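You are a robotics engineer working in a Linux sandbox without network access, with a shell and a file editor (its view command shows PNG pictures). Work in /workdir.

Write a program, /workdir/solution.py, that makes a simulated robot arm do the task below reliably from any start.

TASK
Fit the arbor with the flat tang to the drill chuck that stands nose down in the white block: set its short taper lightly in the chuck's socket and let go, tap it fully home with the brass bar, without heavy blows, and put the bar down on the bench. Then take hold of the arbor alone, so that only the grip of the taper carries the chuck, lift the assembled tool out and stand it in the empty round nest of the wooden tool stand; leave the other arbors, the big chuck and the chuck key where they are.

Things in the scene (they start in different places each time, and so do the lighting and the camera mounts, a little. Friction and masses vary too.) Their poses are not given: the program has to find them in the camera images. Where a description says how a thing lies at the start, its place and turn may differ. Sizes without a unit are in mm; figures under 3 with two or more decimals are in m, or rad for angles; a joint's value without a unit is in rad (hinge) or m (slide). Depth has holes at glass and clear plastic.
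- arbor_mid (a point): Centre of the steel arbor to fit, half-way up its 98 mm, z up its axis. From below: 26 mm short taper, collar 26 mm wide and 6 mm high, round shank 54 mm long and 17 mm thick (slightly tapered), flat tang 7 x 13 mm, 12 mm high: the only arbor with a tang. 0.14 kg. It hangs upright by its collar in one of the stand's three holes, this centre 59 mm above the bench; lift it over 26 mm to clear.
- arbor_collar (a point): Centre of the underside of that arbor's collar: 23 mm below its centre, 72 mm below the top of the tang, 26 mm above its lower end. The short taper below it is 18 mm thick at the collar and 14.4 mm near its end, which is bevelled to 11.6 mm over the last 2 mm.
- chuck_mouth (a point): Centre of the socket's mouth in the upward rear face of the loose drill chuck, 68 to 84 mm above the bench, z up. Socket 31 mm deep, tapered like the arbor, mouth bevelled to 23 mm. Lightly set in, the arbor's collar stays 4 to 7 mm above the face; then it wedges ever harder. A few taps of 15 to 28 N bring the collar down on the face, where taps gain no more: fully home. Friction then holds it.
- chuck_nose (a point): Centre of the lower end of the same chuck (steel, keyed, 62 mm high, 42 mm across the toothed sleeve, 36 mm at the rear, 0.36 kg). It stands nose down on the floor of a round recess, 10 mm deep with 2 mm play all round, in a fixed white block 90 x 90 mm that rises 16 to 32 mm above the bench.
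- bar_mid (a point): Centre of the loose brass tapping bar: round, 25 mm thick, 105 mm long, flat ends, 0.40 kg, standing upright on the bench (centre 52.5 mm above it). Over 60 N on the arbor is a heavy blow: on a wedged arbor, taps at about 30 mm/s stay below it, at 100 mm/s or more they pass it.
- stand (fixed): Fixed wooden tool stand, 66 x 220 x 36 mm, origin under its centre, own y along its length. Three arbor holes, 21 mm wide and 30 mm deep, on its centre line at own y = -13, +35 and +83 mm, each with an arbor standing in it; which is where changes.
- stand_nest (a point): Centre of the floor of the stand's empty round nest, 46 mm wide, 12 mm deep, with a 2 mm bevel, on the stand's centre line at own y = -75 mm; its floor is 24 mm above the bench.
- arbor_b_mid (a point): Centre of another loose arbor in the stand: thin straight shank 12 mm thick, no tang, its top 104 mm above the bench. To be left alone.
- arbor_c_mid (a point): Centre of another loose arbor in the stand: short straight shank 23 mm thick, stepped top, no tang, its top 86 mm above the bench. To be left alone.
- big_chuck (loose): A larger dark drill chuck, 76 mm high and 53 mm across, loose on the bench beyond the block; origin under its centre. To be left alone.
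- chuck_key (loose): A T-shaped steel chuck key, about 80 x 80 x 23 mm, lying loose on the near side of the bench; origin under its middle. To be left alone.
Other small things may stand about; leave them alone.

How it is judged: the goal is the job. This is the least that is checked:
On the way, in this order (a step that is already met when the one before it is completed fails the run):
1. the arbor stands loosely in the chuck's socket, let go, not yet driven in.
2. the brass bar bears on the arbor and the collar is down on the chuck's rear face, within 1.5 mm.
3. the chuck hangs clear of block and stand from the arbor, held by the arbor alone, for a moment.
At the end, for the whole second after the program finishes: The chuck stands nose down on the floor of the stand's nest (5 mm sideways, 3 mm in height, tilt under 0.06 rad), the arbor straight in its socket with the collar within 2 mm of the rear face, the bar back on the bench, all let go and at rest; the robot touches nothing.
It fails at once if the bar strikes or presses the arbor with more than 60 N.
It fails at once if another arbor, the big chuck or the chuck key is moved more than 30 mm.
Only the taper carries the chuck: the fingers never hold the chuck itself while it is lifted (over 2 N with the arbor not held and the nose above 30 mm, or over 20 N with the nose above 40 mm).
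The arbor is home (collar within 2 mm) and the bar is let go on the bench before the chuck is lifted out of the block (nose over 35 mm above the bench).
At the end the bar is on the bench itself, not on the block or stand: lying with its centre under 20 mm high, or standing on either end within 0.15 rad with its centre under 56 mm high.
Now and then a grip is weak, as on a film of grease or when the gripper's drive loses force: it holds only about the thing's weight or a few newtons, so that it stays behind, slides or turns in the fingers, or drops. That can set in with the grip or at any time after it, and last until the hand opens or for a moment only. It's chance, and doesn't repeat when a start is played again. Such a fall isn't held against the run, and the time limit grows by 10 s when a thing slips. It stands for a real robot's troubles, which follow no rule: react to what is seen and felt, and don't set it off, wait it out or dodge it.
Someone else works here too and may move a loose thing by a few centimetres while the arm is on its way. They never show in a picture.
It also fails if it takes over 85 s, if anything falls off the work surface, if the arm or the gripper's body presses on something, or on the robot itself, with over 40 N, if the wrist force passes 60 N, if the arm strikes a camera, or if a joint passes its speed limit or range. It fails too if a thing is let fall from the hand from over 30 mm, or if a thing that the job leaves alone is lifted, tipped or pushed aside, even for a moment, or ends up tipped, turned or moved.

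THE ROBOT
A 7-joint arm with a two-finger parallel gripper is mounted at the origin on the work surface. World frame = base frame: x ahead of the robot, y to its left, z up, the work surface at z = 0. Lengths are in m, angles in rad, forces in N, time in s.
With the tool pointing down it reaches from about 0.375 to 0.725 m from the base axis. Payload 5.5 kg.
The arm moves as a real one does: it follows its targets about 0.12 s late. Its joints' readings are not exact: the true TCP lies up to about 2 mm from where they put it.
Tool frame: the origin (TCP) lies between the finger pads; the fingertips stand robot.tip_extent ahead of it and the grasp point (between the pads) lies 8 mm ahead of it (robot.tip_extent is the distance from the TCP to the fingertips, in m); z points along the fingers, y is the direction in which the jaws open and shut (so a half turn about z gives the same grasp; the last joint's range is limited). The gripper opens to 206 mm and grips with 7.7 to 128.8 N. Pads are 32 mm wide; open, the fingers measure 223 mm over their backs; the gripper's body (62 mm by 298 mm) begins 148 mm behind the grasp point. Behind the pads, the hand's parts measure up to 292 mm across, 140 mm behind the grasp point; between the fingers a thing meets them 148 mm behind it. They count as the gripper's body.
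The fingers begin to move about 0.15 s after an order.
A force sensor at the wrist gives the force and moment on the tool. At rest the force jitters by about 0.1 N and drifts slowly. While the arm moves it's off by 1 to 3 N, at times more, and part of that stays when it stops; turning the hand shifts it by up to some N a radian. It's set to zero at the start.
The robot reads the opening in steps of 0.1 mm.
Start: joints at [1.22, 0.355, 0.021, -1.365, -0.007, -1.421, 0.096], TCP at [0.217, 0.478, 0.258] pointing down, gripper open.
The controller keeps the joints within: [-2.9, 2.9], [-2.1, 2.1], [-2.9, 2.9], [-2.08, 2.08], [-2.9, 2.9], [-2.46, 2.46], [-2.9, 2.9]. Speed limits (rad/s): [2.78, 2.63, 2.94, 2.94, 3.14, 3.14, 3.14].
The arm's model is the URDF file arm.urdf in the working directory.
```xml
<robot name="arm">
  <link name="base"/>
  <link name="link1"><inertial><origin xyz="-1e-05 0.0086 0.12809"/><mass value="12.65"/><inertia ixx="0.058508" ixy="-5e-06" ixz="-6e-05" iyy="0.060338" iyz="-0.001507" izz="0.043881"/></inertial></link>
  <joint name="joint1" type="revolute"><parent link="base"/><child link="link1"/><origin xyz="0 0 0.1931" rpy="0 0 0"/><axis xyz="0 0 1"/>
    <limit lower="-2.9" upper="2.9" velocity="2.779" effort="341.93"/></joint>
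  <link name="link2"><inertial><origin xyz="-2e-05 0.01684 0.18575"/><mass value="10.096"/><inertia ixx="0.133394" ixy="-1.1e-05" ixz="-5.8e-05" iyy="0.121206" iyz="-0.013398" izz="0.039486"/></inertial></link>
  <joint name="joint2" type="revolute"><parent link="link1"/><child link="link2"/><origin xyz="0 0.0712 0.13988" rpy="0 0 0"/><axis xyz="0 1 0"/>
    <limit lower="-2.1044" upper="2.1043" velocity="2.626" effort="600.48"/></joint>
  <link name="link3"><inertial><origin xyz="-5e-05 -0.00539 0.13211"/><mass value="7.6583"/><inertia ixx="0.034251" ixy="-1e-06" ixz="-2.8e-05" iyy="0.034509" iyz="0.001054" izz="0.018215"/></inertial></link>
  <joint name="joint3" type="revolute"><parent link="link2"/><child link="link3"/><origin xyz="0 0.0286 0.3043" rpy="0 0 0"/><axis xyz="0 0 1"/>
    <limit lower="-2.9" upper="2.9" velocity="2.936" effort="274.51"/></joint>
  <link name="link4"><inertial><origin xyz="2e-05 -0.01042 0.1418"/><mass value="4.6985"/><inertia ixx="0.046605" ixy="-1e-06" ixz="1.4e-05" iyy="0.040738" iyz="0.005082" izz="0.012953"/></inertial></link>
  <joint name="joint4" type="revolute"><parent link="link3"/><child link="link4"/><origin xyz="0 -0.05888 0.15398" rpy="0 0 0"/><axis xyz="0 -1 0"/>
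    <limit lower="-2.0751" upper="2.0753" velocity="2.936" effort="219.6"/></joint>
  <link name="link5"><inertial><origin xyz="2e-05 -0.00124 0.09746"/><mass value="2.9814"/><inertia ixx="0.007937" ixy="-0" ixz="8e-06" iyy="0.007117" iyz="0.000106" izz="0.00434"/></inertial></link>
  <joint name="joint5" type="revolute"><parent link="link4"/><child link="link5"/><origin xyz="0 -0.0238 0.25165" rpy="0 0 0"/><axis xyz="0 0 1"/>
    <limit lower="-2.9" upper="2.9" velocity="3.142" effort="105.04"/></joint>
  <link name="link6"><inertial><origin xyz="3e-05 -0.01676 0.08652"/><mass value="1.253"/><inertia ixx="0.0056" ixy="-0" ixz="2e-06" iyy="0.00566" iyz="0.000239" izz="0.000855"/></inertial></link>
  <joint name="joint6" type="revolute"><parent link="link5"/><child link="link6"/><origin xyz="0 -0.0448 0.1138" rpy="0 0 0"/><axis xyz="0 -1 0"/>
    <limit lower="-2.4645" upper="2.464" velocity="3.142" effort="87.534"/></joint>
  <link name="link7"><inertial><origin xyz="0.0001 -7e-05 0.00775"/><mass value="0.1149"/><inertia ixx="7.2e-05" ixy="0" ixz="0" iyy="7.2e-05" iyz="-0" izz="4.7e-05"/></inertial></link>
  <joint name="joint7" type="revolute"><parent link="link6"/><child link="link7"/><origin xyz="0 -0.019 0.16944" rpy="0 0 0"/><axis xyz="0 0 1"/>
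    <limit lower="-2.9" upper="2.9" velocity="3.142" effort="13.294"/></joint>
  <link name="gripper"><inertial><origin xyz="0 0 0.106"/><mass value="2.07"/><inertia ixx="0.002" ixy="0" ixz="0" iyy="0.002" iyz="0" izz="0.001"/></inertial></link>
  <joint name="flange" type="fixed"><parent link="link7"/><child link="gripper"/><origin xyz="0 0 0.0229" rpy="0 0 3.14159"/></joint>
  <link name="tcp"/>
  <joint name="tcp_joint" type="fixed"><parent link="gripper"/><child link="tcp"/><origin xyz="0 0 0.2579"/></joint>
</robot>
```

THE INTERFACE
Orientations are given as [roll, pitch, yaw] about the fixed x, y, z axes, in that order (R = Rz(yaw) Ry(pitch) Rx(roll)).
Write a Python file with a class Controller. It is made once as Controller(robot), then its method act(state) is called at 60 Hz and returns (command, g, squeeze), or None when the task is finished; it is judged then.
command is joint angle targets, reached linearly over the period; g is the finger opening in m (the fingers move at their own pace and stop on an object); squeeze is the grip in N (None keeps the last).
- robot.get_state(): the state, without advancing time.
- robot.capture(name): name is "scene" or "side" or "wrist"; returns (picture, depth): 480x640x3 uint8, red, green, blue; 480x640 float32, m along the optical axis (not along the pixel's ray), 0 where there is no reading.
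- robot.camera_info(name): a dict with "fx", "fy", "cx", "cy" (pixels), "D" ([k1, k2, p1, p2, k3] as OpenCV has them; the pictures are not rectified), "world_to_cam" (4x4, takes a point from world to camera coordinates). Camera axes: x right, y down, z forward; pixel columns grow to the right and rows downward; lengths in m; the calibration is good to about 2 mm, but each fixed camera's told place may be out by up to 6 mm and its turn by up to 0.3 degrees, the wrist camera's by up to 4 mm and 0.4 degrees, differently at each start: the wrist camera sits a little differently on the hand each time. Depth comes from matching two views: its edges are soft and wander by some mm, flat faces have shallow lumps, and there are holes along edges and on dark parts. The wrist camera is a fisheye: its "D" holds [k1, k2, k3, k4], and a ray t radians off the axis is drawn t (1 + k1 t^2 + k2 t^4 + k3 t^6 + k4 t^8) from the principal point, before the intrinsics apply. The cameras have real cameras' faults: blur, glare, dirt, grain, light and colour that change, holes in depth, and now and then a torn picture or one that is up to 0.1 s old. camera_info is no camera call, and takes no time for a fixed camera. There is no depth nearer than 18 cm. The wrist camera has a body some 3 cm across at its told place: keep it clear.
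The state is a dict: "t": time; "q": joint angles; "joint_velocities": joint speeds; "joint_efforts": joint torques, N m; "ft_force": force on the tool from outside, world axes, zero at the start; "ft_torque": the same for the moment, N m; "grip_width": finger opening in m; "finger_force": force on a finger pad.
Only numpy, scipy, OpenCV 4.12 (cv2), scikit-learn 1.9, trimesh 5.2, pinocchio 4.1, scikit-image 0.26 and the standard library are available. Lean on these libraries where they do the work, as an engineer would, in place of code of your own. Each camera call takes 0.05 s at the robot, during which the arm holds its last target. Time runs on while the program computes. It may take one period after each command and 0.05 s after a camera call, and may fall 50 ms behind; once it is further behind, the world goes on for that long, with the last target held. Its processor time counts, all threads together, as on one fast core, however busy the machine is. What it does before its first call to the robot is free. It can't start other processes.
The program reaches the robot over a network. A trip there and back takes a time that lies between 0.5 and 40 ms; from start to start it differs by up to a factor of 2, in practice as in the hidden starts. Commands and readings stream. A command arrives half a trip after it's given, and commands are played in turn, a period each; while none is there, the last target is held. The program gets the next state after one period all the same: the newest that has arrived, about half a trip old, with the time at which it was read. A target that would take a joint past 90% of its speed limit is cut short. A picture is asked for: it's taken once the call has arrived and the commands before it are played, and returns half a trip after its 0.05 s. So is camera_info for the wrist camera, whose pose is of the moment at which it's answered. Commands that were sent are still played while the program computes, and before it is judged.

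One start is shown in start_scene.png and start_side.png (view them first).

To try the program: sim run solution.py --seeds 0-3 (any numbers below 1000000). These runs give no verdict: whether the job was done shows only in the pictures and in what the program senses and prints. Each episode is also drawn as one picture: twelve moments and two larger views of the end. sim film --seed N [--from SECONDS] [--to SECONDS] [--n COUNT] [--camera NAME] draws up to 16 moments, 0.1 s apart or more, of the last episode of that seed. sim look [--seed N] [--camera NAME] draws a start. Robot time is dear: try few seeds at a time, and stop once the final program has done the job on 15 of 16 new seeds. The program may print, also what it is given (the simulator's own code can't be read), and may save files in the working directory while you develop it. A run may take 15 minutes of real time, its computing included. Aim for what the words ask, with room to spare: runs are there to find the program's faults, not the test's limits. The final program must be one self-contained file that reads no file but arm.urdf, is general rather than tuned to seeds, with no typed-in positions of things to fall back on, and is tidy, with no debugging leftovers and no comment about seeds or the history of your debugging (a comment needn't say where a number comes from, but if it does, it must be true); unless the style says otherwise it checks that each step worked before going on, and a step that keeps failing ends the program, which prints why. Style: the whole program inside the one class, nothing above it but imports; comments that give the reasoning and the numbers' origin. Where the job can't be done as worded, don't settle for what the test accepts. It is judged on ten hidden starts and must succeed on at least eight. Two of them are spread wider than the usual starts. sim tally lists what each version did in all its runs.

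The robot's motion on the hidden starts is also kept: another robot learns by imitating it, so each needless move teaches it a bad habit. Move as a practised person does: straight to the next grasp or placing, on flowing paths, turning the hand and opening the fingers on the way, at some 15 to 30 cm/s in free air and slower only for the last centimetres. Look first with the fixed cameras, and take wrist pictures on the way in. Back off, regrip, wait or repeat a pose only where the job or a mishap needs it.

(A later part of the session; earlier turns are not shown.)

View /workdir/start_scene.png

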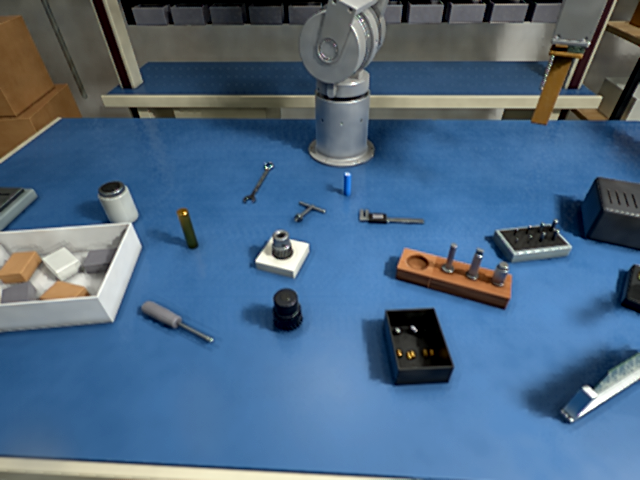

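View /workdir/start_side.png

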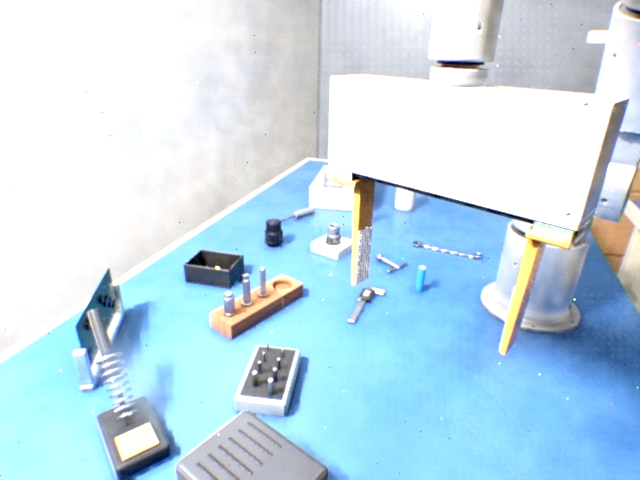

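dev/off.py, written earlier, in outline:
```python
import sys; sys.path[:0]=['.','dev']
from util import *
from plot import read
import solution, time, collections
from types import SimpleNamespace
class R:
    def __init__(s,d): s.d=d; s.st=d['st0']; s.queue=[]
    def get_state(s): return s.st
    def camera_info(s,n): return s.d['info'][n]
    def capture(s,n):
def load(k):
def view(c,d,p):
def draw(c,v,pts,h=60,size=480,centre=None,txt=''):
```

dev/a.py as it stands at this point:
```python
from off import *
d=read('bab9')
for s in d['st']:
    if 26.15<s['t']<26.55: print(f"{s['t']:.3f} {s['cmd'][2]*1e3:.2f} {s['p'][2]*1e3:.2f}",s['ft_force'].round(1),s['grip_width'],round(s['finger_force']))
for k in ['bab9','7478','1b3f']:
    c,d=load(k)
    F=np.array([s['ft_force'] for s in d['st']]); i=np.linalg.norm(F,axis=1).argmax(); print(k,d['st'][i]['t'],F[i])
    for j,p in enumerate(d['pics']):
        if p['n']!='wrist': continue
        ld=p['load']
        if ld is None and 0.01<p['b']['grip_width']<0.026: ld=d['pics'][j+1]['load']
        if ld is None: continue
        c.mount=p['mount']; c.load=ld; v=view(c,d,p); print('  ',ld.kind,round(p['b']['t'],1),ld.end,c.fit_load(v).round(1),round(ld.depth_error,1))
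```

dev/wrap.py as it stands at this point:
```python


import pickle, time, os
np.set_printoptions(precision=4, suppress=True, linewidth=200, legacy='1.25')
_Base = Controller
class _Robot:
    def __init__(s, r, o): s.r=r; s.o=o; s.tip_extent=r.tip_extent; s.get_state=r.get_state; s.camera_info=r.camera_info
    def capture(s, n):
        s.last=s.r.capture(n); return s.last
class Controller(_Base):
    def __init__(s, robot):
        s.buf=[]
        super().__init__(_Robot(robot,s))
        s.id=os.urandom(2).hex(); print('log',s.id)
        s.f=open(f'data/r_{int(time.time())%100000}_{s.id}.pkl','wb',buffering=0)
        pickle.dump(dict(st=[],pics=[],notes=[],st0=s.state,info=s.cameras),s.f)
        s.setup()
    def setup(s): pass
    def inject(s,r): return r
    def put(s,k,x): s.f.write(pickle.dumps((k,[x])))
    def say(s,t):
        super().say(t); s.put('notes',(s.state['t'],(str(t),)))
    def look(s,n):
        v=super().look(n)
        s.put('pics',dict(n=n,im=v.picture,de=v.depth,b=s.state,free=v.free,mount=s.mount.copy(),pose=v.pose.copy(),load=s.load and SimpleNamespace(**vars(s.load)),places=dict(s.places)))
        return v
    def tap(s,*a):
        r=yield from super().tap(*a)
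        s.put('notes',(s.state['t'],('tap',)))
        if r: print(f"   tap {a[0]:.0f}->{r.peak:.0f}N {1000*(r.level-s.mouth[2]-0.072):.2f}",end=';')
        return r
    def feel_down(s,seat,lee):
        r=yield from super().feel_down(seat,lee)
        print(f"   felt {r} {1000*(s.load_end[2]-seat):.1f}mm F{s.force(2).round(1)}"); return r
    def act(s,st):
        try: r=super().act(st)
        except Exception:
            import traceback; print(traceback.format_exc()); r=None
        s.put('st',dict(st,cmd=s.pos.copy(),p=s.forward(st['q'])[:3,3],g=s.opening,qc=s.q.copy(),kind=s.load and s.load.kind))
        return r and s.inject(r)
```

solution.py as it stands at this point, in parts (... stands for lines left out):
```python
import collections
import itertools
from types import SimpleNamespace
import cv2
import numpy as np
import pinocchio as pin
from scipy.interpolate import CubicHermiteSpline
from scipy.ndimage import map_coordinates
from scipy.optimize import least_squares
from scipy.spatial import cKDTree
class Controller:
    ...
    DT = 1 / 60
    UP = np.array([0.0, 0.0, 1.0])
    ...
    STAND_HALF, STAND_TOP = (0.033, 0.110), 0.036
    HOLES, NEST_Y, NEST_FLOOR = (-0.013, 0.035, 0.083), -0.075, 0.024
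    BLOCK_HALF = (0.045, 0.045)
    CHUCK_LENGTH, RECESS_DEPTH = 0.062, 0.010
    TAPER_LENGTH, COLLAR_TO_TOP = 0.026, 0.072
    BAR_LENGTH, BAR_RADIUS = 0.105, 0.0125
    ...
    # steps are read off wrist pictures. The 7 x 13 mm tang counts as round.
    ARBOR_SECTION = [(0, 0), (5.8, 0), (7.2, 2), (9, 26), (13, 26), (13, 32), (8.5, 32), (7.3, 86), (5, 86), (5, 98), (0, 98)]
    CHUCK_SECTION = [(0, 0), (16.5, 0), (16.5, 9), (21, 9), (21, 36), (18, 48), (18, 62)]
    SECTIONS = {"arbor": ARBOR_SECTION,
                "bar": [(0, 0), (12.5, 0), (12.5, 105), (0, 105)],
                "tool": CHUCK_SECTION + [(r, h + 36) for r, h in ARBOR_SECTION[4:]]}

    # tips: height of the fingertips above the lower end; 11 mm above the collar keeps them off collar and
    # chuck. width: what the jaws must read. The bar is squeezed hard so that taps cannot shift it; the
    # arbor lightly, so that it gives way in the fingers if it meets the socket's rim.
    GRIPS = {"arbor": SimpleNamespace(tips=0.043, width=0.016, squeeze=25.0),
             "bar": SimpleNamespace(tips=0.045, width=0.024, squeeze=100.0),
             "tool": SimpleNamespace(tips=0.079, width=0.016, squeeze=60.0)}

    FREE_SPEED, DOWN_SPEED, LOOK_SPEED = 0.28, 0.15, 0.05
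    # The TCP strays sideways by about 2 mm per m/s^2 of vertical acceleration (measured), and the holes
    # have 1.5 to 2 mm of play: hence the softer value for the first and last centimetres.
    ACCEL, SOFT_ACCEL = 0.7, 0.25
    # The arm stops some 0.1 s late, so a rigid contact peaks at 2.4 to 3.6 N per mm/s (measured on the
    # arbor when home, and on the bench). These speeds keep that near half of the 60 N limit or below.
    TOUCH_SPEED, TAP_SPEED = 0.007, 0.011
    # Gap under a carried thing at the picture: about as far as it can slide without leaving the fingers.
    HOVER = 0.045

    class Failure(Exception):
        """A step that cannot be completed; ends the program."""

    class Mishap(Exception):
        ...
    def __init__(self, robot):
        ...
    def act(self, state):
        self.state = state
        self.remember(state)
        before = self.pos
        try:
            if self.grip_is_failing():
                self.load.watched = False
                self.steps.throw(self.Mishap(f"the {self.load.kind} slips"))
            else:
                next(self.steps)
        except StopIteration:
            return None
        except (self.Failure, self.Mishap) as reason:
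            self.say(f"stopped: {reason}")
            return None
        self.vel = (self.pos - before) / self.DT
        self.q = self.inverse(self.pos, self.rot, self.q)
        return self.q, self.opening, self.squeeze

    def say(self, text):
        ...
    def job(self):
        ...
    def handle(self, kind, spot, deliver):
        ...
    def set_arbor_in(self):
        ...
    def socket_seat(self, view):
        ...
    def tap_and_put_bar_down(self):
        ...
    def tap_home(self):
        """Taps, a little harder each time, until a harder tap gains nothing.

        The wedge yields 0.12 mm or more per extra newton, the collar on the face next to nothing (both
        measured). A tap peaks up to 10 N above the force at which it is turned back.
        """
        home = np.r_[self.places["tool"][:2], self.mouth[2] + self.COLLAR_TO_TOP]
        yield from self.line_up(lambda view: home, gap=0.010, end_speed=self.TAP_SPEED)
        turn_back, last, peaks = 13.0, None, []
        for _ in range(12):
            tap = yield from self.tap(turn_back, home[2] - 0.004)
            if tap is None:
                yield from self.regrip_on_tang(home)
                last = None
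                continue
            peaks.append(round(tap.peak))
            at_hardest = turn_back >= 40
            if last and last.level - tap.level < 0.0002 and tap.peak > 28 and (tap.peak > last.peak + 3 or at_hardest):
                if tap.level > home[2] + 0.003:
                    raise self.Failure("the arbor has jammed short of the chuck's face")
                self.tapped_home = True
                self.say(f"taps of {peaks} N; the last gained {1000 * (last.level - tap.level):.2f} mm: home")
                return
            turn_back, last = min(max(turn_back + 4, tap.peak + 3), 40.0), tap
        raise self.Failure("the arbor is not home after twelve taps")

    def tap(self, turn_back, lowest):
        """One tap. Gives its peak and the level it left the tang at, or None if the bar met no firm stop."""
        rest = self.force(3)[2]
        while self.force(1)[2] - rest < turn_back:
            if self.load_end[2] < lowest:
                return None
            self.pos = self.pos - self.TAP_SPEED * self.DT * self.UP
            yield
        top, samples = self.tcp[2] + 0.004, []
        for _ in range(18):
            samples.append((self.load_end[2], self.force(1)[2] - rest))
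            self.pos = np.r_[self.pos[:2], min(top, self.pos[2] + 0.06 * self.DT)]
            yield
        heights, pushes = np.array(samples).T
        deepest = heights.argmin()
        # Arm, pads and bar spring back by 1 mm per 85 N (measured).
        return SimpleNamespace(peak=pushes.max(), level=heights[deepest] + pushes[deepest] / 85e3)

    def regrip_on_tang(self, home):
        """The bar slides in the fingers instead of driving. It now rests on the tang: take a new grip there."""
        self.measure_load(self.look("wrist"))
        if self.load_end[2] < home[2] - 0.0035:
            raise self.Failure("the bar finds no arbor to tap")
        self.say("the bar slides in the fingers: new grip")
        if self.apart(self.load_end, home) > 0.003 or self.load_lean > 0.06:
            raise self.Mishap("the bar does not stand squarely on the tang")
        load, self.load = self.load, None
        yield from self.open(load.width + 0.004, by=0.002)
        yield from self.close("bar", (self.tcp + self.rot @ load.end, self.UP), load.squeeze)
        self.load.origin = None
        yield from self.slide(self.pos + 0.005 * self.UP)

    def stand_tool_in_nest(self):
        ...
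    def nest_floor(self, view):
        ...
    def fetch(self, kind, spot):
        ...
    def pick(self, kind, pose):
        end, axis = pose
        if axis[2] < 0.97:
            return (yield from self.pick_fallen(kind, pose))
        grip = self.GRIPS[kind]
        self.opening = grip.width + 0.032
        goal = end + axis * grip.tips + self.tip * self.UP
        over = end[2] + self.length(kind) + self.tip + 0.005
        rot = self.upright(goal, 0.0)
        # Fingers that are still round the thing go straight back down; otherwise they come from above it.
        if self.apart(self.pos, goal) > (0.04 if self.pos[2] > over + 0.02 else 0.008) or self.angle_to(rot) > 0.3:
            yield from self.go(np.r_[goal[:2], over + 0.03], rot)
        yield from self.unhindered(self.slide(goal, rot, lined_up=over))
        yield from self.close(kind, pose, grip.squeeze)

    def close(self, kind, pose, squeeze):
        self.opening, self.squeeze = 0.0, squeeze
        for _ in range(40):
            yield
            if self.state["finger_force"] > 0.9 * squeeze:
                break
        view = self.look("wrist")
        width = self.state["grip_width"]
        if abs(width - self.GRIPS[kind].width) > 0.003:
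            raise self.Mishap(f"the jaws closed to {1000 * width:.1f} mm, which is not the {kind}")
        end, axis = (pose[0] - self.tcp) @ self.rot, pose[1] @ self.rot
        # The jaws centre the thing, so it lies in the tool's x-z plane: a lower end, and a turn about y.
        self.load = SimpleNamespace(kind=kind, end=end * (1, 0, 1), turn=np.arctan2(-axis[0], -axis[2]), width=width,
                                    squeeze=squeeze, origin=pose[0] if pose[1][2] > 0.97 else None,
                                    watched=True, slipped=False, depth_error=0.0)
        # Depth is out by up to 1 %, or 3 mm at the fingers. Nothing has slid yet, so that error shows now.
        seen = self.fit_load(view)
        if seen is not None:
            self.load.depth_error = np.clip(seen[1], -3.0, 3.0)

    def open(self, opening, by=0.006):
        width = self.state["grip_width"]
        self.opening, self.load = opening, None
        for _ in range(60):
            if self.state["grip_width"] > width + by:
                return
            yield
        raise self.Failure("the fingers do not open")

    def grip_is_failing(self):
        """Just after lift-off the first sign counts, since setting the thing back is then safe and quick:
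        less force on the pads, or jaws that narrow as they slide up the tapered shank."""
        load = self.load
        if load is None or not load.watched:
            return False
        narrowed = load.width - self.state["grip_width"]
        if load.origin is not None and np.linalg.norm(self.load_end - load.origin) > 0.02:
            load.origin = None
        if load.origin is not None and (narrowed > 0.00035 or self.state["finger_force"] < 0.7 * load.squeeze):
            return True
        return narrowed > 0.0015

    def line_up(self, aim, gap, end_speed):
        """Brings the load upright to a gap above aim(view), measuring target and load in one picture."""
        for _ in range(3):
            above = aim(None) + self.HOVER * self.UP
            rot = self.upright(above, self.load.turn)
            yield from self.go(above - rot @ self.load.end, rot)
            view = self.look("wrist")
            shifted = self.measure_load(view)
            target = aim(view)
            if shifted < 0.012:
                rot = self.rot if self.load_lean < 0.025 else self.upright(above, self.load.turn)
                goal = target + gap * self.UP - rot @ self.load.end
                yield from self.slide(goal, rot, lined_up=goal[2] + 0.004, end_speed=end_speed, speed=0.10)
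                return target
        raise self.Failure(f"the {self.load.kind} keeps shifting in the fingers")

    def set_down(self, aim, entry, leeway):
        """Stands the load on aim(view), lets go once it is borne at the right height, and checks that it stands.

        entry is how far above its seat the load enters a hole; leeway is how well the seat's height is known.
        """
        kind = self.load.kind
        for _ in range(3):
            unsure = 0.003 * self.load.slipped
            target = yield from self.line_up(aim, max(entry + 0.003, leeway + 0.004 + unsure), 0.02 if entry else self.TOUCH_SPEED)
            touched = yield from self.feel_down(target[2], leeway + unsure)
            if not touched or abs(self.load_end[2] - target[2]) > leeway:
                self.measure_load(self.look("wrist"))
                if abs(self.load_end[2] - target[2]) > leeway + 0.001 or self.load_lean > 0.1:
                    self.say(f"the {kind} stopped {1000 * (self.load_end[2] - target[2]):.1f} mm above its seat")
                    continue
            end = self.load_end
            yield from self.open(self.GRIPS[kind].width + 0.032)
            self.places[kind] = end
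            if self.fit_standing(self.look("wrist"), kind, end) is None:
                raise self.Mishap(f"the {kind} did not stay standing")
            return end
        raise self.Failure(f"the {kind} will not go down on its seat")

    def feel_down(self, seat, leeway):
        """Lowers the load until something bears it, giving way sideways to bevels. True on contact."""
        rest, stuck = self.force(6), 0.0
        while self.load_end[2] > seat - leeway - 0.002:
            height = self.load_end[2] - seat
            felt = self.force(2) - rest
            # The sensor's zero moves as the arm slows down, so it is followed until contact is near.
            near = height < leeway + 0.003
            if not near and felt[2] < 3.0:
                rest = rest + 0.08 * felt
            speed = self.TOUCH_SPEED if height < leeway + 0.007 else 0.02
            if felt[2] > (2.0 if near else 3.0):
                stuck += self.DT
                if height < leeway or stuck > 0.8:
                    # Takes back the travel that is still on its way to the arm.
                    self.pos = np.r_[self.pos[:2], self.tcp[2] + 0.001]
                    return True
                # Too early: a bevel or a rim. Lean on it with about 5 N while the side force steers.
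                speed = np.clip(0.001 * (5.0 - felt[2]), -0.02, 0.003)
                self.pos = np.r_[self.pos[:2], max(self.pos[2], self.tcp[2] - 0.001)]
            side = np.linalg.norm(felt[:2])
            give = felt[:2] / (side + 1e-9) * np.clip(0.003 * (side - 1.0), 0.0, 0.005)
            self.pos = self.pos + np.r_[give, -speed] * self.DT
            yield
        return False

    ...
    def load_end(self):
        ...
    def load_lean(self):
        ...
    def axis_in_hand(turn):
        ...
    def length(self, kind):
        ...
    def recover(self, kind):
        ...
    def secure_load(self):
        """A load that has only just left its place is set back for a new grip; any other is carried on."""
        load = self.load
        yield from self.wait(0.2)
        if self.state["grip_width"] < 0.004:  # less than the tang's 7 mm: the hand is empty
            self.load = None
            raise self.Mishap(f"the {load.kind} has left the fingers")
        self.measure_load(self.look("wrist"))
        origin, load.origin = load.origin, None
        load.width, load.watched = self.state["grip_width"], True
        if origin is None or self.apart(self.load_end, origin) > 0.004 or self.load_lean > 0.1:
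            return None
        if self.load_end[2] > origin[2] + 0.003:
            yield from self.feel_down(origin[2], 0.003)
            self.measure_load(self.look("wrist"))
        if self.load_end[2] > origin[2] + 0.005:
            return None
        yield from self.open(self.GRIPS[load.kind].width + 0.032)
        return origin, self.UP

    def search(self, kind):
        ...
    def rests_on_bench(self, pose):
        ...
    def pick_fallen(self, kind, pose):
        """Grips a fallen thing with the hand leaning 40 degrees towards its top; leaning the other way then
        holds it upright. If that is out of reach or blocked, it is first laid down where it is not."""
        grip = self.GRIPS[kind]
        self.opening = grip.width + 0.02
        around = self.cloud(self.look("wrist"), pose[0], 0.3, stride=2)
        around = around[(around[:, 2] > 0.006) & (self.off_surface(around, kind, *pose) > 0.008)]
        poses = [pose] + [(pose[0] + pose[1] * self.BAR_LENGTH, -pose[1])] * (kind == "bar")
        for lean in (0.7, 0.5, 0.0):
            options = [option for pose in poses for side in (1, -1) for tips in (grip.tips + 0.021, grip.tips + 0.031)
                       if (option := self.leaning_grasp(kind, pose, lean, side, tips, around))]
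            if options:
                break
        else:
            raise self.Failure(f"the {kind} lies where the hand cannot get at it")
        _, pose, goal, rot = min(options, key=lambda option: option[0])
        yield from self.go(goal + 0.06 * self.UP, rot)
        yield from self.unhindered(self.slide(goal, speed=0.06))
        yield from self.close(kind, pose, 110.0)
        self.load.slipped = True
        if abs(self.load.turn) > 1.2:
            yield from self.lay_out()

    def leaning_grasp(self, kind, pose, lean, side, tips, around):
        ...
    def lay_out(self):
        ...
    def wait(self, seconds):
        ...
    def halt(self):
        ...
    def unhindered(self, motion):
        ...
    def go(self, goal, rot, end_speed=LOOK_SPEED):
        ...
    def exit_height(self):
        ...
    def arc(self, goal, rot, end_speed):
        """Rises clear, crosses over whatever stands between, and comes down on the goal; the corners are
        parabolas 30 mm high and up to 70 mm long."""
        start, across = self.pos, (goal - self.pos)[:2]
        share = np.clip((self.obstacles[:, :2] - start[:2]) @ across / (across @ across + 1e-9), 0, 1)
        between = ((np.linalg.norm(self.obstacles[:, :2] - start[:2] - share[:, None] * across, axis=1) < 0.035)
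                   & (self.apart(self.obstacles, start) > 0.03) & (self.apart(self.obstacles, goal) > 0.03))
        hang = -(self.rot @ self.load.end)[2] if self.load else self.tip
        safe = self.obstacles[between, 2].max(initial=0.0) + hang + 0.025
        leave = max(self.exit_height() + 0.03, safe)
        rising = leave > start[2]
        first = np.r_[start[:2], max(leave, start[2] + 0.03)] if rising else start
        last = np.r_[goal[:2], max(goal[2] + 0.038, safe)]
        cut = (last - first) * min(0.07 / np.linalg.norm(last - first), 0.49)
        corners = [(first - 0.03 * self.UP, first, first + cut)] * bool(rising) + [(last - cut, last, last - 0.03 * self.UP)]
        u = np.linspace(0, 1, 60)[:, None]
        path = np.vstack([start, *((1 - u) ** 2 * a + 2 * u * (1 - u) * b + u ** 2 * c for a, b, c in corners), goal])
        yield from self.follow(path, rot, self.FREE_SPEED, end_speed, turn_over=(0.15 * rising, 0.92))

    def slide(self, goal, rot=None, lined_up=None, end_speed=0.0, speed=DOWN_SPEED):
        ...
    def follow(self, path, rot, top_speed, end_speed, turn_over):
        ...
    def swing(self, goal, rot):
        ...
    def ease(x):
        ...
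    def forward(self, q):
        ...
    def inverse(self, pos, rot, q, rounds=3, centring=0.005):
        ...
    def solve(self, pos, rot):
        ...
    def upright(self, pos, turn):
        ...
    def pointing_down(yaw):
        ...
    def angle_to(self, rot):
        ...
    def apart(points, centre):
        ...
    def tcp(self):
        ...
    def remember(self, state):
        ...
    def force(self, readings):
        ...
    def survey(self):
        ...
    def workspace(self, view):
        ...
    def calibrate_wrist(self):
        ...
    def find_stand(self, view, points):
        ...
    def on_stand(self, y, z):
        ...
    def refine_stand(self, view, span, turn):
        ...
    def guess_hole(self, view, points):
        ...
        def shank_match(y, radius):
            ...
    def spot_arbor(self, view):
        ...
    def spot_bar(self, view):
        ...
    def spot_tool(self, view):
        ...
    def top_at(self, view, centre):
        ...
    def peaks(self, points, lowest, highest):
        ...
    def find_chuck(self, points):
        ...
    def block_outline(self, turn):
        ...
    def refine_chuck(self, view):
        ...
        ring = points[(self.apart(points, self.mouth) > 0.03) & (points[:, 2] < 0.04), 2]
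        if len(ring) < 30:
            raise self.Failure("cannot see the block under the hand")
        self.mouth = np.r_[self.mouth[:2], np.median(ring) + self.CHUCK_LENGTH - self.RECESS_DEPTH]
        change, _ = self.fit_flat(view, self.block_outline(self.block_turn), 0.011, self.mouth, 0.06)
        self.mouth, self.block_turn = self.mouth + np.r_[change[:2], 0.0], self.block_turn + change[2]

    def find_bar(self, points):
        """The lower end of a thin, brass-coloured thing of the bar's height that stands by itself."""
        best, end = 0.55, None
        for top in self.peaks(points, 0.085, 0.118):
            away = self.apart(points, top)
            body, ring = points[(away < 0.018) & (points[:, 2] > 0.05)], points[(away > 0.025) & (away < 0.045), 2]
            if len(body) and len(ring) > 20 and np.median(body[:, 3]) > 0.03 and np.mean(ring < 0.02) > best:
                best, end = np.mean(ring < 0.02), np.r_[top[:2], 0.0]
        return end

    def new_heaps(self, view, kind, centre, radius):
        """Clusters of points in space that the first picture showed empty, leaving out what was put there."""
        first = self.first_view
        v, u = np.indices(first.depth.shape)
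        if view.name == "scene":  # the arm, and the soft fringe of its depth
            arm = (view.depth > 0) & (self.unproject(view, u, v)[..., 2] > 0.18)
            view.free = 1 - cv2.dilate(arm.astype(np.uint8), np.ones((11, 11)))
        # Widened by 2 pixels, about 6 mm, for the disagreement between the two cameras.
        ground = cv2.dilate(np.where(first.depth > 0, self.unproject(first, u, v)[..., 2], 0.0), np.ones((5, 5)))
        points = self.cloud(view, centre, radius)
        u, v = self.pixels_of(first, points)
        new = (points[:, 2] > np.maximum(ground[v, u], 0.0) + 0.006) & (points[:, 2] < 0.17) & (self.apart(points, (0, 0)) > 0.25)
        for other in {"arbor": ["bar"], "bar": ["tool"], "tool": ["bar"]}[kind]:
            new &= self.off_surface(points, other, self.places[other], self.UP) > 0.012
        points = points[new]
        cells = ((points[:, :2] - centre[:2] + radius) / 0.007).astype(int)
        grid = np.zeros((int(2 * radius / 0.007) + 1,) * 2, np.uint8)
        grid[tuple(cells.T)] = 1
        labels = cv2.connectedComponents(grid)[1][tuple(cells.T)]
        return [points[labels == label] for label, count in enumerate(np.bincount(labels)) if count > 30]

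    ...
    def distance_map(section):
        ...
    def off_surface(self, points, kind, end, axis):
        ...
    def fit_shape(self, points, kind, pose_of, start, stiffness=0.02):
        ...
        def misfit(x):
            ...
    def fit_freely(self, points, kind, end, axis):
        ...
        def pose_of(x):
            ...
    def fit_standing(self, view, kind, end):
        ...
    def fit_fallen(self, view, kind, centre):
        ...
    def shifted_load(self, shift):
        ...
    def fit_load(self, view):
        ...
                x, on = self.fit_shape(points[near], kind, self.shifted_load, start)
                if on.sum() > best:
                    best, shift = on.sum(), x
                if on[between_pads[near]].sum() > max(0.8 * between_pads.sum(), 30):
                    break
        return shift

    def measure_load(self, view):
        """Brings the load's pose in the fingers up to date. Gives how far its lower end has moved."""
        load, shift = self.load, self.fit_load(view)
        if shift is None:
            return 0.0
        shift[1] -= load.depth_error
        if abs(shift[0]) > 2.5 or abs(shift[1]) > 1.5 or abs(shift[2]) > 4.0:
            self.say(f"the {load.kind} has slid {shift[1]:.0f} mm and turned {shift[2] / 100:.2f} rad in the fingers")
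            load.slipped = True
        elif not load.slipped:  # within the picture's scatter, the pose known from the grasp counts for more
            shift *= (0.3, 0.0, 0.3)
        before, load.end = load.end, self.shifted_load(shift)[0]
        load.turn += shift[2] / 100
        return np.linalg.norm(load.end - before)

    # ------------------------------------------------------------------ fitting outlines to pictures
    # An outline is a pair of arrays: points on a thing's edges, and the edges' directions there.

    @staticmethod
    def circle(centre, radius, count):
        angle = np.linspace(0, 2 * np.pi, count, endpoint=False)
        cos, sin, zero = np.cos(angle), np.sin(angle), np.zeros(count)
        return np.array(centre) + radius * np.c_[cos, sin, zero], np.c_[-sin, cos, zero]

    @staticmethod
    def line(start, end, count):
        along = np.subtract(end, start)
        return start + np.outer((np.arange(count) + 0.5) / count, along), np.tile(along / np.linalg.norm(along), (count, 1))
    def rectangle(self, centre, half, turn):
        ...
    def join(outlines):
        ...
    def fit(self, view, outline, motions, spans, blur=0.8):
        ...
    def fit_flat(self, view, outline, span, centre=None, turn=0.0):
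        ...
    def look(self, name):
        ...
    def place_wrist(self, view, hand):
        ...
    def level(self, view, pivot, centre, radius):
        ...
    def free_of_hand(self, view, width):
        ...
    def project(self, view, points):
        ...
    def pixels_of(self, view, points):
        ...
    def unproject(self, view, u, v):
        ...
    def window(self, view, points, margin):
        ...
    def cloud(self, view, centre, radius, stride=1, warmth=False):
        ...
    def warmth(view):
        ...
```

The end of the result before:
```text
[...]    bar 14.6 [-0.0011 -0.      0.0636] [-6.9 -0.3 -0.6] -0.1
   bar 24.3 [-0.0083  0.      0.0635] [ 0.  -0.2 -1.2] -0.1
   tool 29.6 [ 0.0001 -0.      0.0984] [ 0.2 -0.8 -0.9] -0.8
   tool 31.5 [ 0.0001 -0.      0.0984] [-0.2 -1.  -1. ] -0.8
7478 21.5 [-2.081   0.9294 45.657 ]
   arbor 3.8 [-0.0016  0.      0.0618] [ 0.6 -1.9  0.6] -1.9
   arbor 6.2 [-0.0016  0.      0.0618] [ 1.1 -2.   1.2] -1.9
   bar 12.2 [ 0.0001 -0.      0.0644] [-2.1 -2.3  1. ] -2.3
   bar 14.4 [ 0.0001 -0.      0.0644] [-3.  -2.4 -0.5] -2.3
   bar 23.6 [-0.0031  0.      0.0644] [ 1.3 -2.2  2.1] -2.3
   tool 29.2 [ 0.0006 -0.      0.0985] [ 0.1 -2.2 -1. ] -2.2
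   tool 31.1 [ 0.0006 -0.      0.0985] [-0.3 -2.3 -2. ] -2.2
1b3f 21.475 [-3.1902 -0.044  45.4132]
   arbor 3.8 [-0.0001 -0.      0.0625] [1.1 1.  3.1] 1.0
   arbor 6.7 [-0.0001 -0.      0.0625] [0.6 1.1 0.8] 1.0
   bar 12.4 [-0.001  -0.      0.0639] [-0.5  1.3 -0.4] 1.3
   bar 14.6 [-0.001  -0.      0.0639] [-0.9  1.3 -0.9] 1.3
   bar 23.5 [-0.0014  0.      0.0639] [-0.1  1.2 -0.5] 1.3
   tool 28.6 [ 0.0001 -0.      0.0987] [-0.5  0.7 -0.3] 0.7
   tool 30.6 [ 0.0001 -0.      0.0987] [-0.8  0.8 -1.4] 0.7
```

```bash
cd /workdir; python3 dev/plot.py bab9 10.5 13.5; cat > dev/a.py <<'E'
from off import *
ims=[]
for k in ['bab9','7478','1b3f']:
    c,d=load(k); c.survey()
    for j,p in enumerate(d['pics']):
        if p['n']=='wrist' and 10<p['b']['t']<13:
            c.mount=p['mount']; c.load=None; v=view(c,d,p); c.places=dict(p['places'])
            if p['b']['grip_width']>0.05:
                e0=c.find_bar(c.cloud(v,c.places['bar'],0.11,warmth=True)); e=c.spot_bar(v); print(k,p['b']['t'],v.bench_error,c.places['bar'],e0,e,c.fit_standing(v,'bar',e),v.hand[:3,3],fk(p['b']['q'])[:3,3])
            else: e=p['places']['bar']; print(v.hand[:3,3])
            ims.append(draw(c,v,c.circle(e+[0,0,.105],.0125,24)[0],40,txt=k))
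sheet(ims)
E
python3 dev/a.py
```

View /workdir/pics/p.png

View /workdir/pics/t.png

```text
Traceback (most recent call last):
  File "/workdir/dev/a.py", line 9, in <module>
    e0=c.find_bar(c.cloud(v,c.places['bar'],0.11,warmth=True)); e=c.spot_bar(v); print(k,p['b']['t'],v.bench_error,c.places['bar'],e0,e,c.fit_standing(v,'bar',e),v.hand[:3,3],fk(p['b']['q'])[:3,3])
                                                                  ~~~~~~~~~~^^^
  File "/workdir/solution.py", line 825, in spot_bar
    end = self.find_bar(self.workspace(self.look("scene")))
                                       ~~~~~~~~~^^^^^^^^^
  File "/workdir/solution.py", line 1079, in look
    picture, depth = self.robot.capture(name)
                     ~~~~~~~~~~~~~~~~~~^^^^^^
  File "/workdir/dev/off.py", line 13, in capture
    p=next(p for p in s.queue if p['n']==n); s.st=p['b']; return p['im'],p['de']
StopIteration
```

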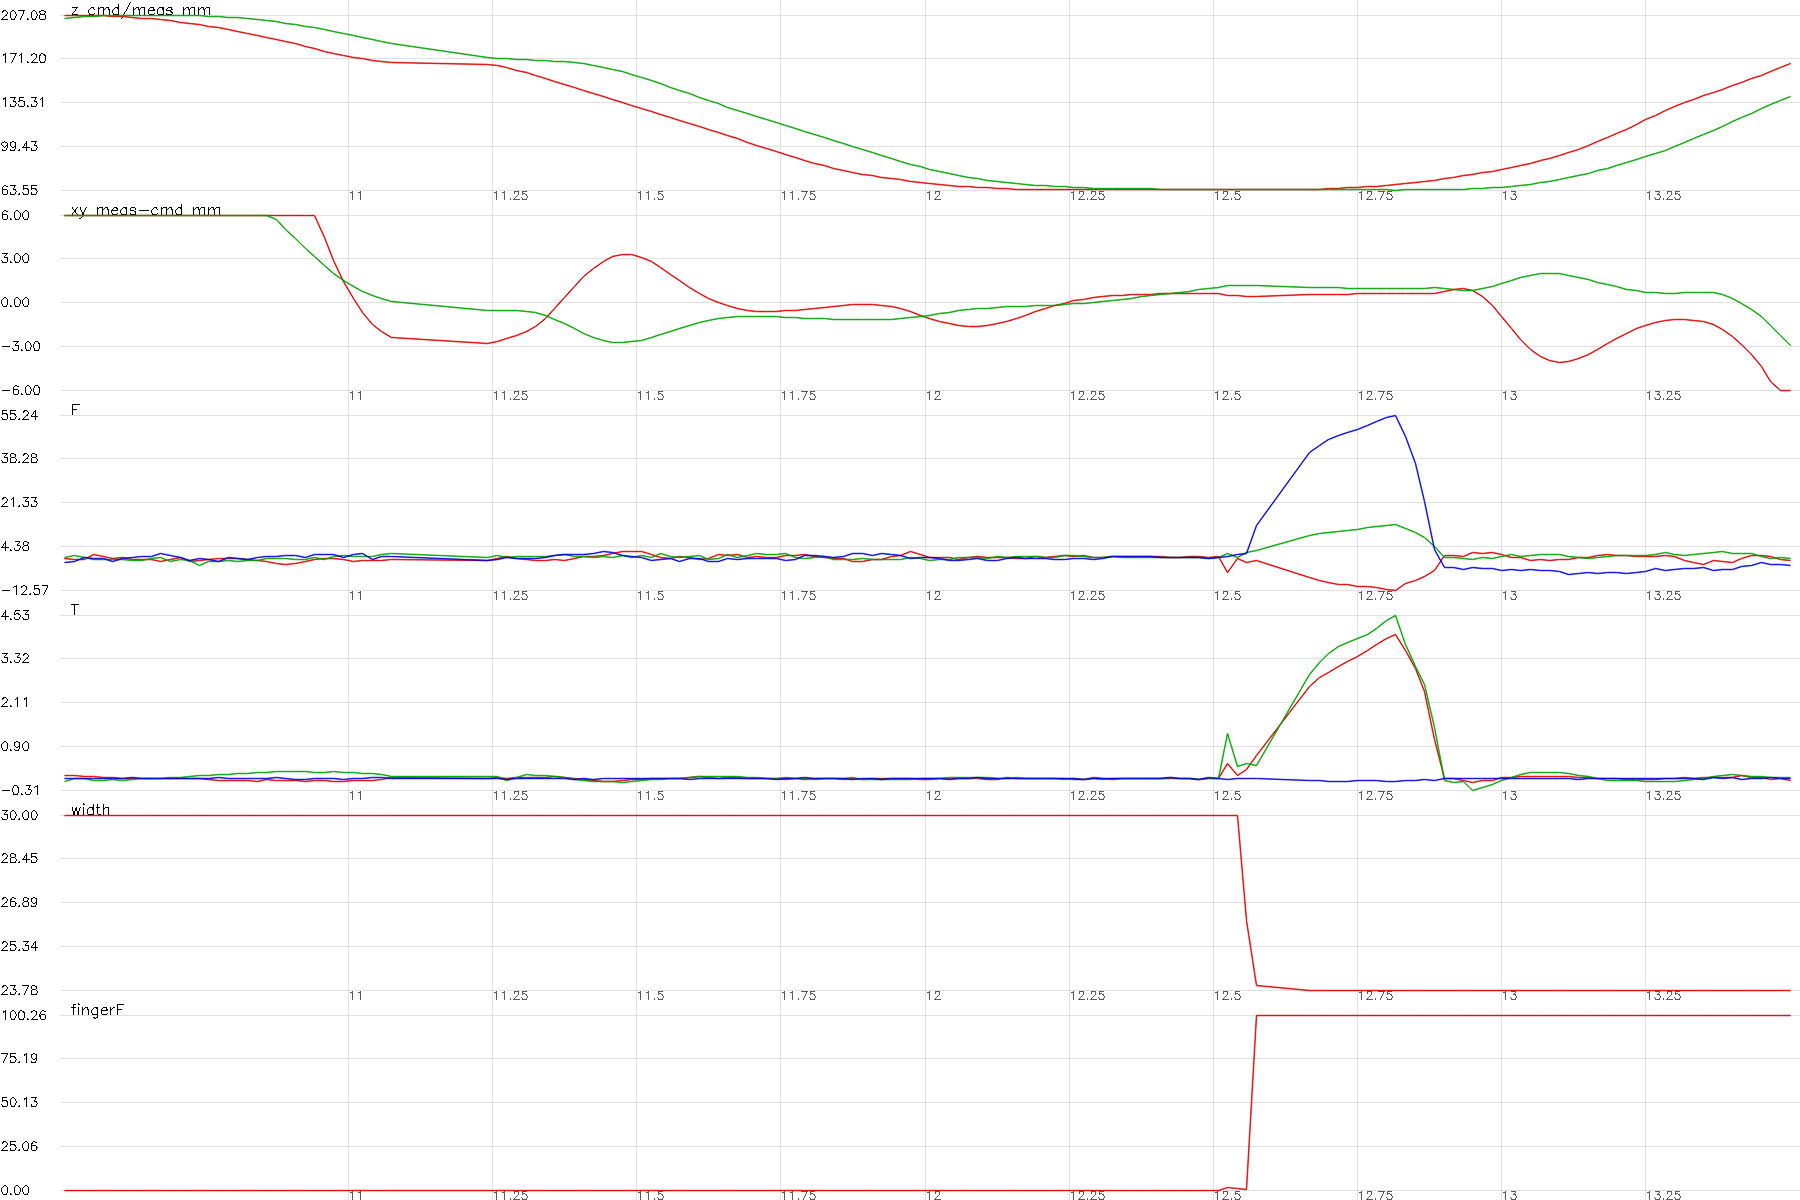

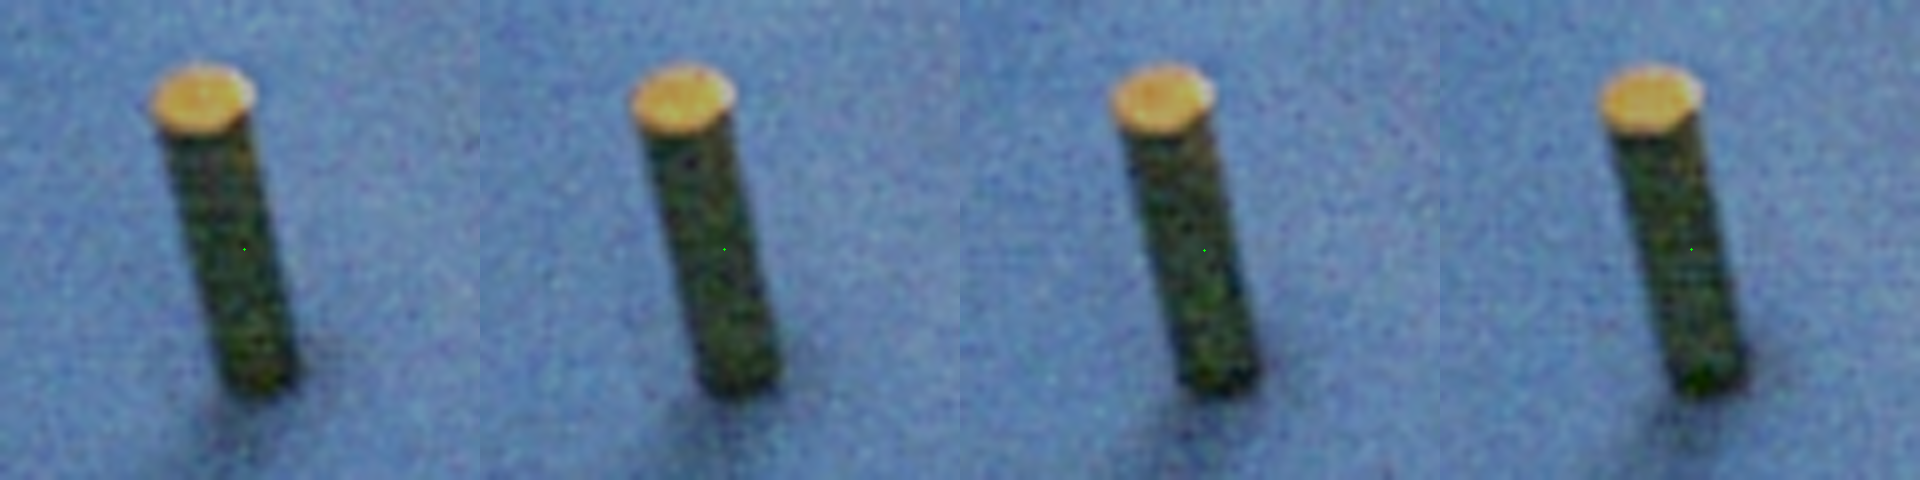

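```bash
cd /workdir; cat > dev/ed.py <<'E'
s=open('/workdir/solution.py').read()
def rep(a,b):
    global s
    assert s.count(a)==1,(s.count(a),a); s=s.replace(a,b)
def between(a,b,new):
    global s
    i=s.index(a); j=s.index(b,i); s=s[:i]+new+s[j:]
def save(): open('/workdir/solution.py','w').write(s)
E
python3 - <<'E'
import sys; sys.path.insert(0,'dev')
from ed import *
between("    # tips: height","    FREE_SPEED",'''    # tips: height of the fingertips above the lower end; 11 mm above the collar keeps them off collar and
    # chuck. width: what the jaws must read. squeeze: in the air; the bar's is high so that taps cannot shift it.
    GRIPS = {"arbor": SimpleNamespace(tips=0.043, width=0.016, squeeze=25.0),
             "bar": SimpleNamespace(tips=0.045, width=0.024, squeeze=100.0),
             "tool": SimpleNamespace(tips=0.079, width=0.016, squeeze=60.0)}
    # While a thing stands on something, a hard grip makes a rigid loop in which the arm's settling alone
    # presses with over 50 N (measured). A light grip slides first, and still carries the 5 N tool.
    LIGHT_SQUEEZE = 14.0

''')
rep("TOUCH_SPEED, TAP_SPEED = 0.007, 0.011","TOUCH_SPEED, TAP_SPEED = 0.008, 0.011")
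rep('''            if self.grip_is_failing():
''','''            if self.load and self.load.watched and not self.mind_grip():
''')
between("    def grip_is_failing","    def line_up",'''    def mind_grip(self):
        """Firms the grip once the load is 20 mm clear of its place. False if the grip is failing.

        Until then the first sign counts, since setting the load back is still safe and quick: less force on
        the pads, or jaws that narrow as they slide up the tapered shank.
        """
        load = self.load
        if load.origin is not None and np.linalg.norm(self.load_end - load.origin) > 0.02:
            load.origin, self.squeeze = None, load.squeeze
        narrowed = load.width - self.held_width
        if load.origin is not None and (narrowed > 0.0004 or self.state["finger_force"] < 0.7 * self.LIGHT_SQUEEZE):
            return False
        return narrowed < 0.0015

    @property
    def held_width(self):
        """The opening, less the pads' give of 0.011 mm per N (measured)."""
        return self.state["grip_width"] + 1.1e-5 * self.state["finger_force"]

''')
between("    def close(self","    def open(self",'''    def close(self, kind, pose, squeeze):
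        """Grips lightly; squeeze is for when the thing is in the air."""
        self.opening, self.squeeze = 0.0, self.LIGHT_SQUEEZE
        for _ in range(50):
            yield
            if min(state["finger_force"] for state in list(self.history)[-2:]) > 0.8 * self.LIGHT_SQUEEZE:
                break
        view = self.look("wrist")
        if abs(self.held_width - self.GRIPS[kind].width) > 0.003:
            raise self.Mishap(f"the jaws closed to {1000 * self.held_width:.1f} mm, which is not the {kind}")
        end, axis = (pose[0] - self.tcp) @ self.rot, pose[1] @ self.rot
        # The jaws centre the thing, so it lies in the tool's x-z plane: a lower end, and a turn about y.
        self.load = SimpleNamespace(kind=kind, end=end * (1, 0, 1), turn=np.arctan2(-axis[0], -axis[2]), width=self.held_width,
                                    squeeze=squeeze, origin=None, watched=True, slipped=False, depth_error=0.0)
        # Depth is out by up to 1 %, or 3 mm at the fingers. Nothing has slid yet, so that error shows now.
        seen = self.fit_load(view)
        if seen is not None:
            self.load.depth_error = np.clip(seen[1], -3.0, 3.0)
            self.shift_load(seen * (1, 0, 1) * (1.0 if self.is_plain(seen * (1, 0, 1)) else 0.3))

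''')
rep('''        yield from self.close(kind, pose, grip.squeeze)
''','''        yield from self.close(kind, pose, grip.squeeze)
        self.load.origin = self.load_end
''')
rep('''        self.load.origin = None
        yield from self.slide(self.pos + 0.005 * self.UP)
''','''        self.squeeze = load.squeeze
        yield from self.slide(self.pos + 0.005 * self.UP)
''')
rep("load.width + 0.004, by=0.002","self.state[\"grip_width\"] + 0.004, by=0.002")
rep('''        self.load.slipped = True
''','''        self.squeeze, self.load.slipped = self.load.squeeze, True  # its weight would turn it in a light grip
''')
rep('''        load.width, load.watched = self.state["grip_width"], True
''','''        load.width, load.watched, self.squeeze = self.held_width, True, load.squeeze
''')
rep('''        if self.load_end[2] > origin[2] + 0.005:
            return None
''','''        if self.load_end[2] > origin[2] + 0.005:
            self.squeeze = load.squeeze
            return None
''')
between("    def measure_load","    # ------------------------------------------------------------------ fitting outlines",'''    def measure_load(self, view):
        """Brings the load's pose in the fingers up to date. Gives how far its lower end has moved."""
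        load, shift = self.load, self.fit_load(view)
        if shift is None:
            return 0.0
        shift[1] -= load.depth_error
        if self.is_plain(shift):
            self.say(f"the {load.kind} has moved {np.hypot(*shift[:2]):.0f} mm and turned {shift[2] / 100:.2f} rad in the fingers")
            load.slipped = True
        # Within the picture's scatter, the pose known from the grasp counts for more.
        return self.shift_load(shift if load.slipped else shift * (0.3, 0.0, 0.3))

    @staticmethod
    def is_plain(shift):
        """Whether a shift in the fingers is beyond the picture's scatter."""
        return np.any(np.abs(shift) > (2.5, 1.5, 4.0))

    def shift_load(self, shift):
        before, self.load.end = self.load.end, self.shifted_load(shift)[0]
        self.load.turn += shift[2] / 100
        return np.linalg.norm(self.load.end - before)

''')
between("    def tap(self","        heights, pushes",'''    def tap(self, turn_back, lowest):
        """One tap. Gives its peak and the level it left the tang at, or None if the bar met no firm stop."""
        rest = self.force(3)[2]
        while (push := self.force(1)[2] - rest) < turn_back:
            if self.load_end[2] < lowest:
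                return None
            # Easing off above 25 N halves what the arm's lag adds to the hardest taps.
            self.pos = self.pos - self.TAP_SPEED * (0.55 if push > 25 else 1.0) * self.DT * self.UP
            yield
        # The hop: a quick 6 mm up and 2.5 mm down again, which frees the joints' friction both ways.
        top, samples = self.tcp[2] + 0.006, []
        for height in [*np.linspace(self.pos[2], top, 7)[1:], *[top] * 6, *np.linspace(top, top - 0.0025, 7)[1:]]:
            samples.append((self.load_end[2], self.force(1)[2] - rest))
            self.pos = np.r_[self.pos[:2], height]
            yield
''')
rep("turn_back, last, peaks = 13.0, None, []","turn_back, last, peaks = 16.0, None, []")
rep("at_hardest = turn_back >= 40","at_hardest = turn_back >= 42")
rep("min(max(turn_back + 4, tap.peak + 3), 40.0)","min(max(turn_back + 4, tap.peak + 6), 42.0)")
rep("        rest = self.force(3)[2]\n        while (push","        while (push")
rep("def tap(self, turn_back, lowest):","def tap(self, rest, turn_back, lowest):")
rep("self.tap(turn_back, home[2] - 0.004)","self.tap(rest, turn_back, home[2] - 0.004)")
rep("turn_back, last, peaks = 16.0, None, []","rest, turn_back, last, peaks = self.force(6)[2], 16.0, None, []")
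rep('''            unsure = 0.003 * self.load.slipped
            target = yield from self.line_up(aim, max(entry + 0.003, leeway + 0.004 + unsure), 0.02 if entry else self.TOUCH_SPEED)
            touched = yield from self.feel_down(target[2], leeway + unsure)
            if not touched or abs(self.load_end[2] - target[2]) > leeway:
''','''            self.squeeze, unsure = self.load.squeeze, 0.002 * self.load.slipped
            target = yield from self.line_up(aim, max(entry + 0.003, leeway + 0.002 + unsure), 0.02 if entry else self.TOUCH_SPEED)
            smooth = yield from self.feel_down(target[2], leeway + unsure)
            if not smooth or abs(self.load_end[2] - target[2]) > leeway:
''')
rep('''giving way sideways to bevels. True on contact."""
        rest, stuck = self.force(6), 0.0
''','''giving way sideways to bevels.
        True if it met nothing until the seat, so that it cannot have been shifted in the fingers."""
        self.squeeze = self.LIGHT_SQUEEZE
        rest, stuck = self.force(6), 0
''')
rep('''                stuck += self.DT
                if height < leeway or stuck > 0.8:
''','''                if height < leeway or stuck * self.DT > 0.8:
''')
rep('''                    return True
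                # Too early: a bevel or a rim. Lean on it with about 5 N while the side force steers.
''','''                    return not stuck
                # Too early: a bevel or a rim. Lean on it with about 5 N while the side force steers.
                stuck += 1
''')
between("    def find_bar","    def new_heaps",'''    def find_bar(self, points):
        """The lower end of a thin thing of the bar's height that stands by itself. Brass colour only adds to
        the score: the bar's side mirrors the blue bench, and glare can bleach its top."""
        best, end = 0.75, None
        for top in self.peaks(points, 0.085, 0.118):
            away = self.apart(points, top)
            body, ring = points[(away < 0.018) & (points[:, 2] > 0.05)], points[(away > 0.025) & (away < 0.045), 2]
            if len(body) > 20 and len(ring) > 20 and top[2] > 0.094:
                score = np.mean(ring < 0.02) + 0.25 * (np.percentile(body[:, 3], 90) > 0.1)
                if score > best:
                    best, end = score, np.r_[top[:2], 0.0]
        return end

''')
save()
E
sed -i 's/tap {a\[0\]:.0f}/tap {a[1]:.0f}/' dev/wrap.py
cat solution.py dev/wrap.py > dev/run.py; sim run dev/run.py --seeds 4,6,8,9; wc solution.py
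```

```text
seed 4: ran (33.1 s, 0.19 s of it while the program computed)
  peaks (forces smoothed over 0.04 s; joint_speed as a share of its limit): {'wrist_N': 37.05, 'joint_speed': 0.31}
  printed:
    log dc78
       felt False 2.3mm F[ 2.2 -0.4  1. ]
      9.7 s  arbor set in, collar 7.2 mm above the face
       tap 16->19N 3.54;   tap 25->28N 2.65;   tap 34->35N 1.87;   tap 41->43N 1.06;   tap 42->44N 0.88; 20.8 s  taps of [19, 28, 35, 43, 44] N; the last gained 0.19 mm: home
       felt True 0.3mm F[-0.3  1.   3.6]
     23.9 s  bar stands on the bench
     25.6 s  the tang's height puts the collar 1.9 mm above the face
       felt False 11.6mm F[ 1.1 -0.1 -1.7]
     30.6 s  the tool has moved 13 mm and turned -0.00 rad in the fingers
     31.8 s  tool stands in the nest, 1.0 mm off centre
     31.8 s  done
seed 6: ran (31.56 s, 0.18 s of it while the program computed)
  peaks (forces smoothed over 0.04 s; joint_speed as a share of its limit): {'wrist_N': 39.36, 'joint_speed': 0.31}
  printed:
    log f3fa
       felt True 1.1mm F[ 1.1 -1.1  1.9]
      8.3 s  arbor set in, collar 6.6 mm above the face
       tap 16->20N 3.16;   tap 26->29N 2.24;   tap 35->38N 1.43;   tap 42->43N 0.87;   tap 42->45N 0.74; 19.5 s  taps of [20, 29, 38, 43, 45] N; the last gained 0.13 mm: home
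       felt True 0.2mm F[-1.3  0.5  1.4]
     22.6 s  bar stands on the bench
     24.2 s  the tang's height puts the collar 1.5 mm above the face
       felt True 0.1mm F[-0.2 -0.1 -3.4]
     30.2 s  tool stands in the nest, 1.6 mm off centre
     30.2 s  done
seed 8: ran (32.58 s, 0.17 s of it while the program computed)
  peaks (forces smoothed over 0.04 s; joint_speed as a share of its limit): {'wrist_N': 37.97, 'joint_speed': 0.38}; upsets: ['bar was moved 16 mm at 9.9 s']
  printed:
    log ede1
       felt True 1.0mm F[ 1.8 -1.1  1.4]
      8.6 s  arbor set in, collar 6.5 mm above the face
       tap 16->19N 3.37;   tap 25->28N 2.55;   tap 34->35N 1.87;   tap 41->42N 1.17;   tap 42->44N 1.01; 20.0 s  taps of [19, 28, 35, 42, 44] N; the last gained 0.16 mm: home
       felt True 0.2mm F[0.1 1.1 2.6]
     23.2 s  bar stands on the bench
     25.0 s  the tang's height puts the collar 2.1 mm above the face
       felt True 0.6mm F[-0.   0.6  0.7]
     31.3 s  tool stands in the nest, 0.7 mm off centre
     31.3 s  done
seed 9: ran (35.88 s, 0.18 s of it while the program computed)
  peaks (forces smoothed over 0.04 s; joint_speed as a share of its limit): {'wrist_N': 39.39, 'joint_speed': 0.34}; upsets: ['bar was moved 22 mm at 9.7 s']
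  printed:
    log 533c
      4.8 s  the arbor slips
      5.1 s  the arbor has left the fingers
       felt True 1.2mm F[ 0.4 -1.4  0.4]
     11.8 s  arbor set in, collar 6.7 mm above the face
       tap 16->19N 3.30;   tap 25->28N 2.15;   tap 34->36N 1.30;   tap 42->46N 0.73;   tap 42->45N 0.68; 23.1 s  taps of [19, 28, 36, 46, 45] N; the last gained 0.05 mm: home
       felt True 0.2mm F[-0.2 -0.   2. ]
     26.3 s  bar stands on the bench
     28.0 s  the tang's height puts the collar 0.6 mm above the face
       felt True 0.3mm F[ 0.5 -0.2 -2.2]
     34.6 s  tool stands in the nest, 0.9 mm off centre
     34.6 s  done
seed 4 drawn, picture: /workdir/pics/film_17_4.png
seed 6 drawn, picture: /workdir/pics/film_17_6.png
seed 8 drawn, picture: /workdir/pics/film_17_8.png
seed 9 drawn, picture: /workdir/pics/film_17_9.png
4 run
 1204  8288 67941 solution.py
```

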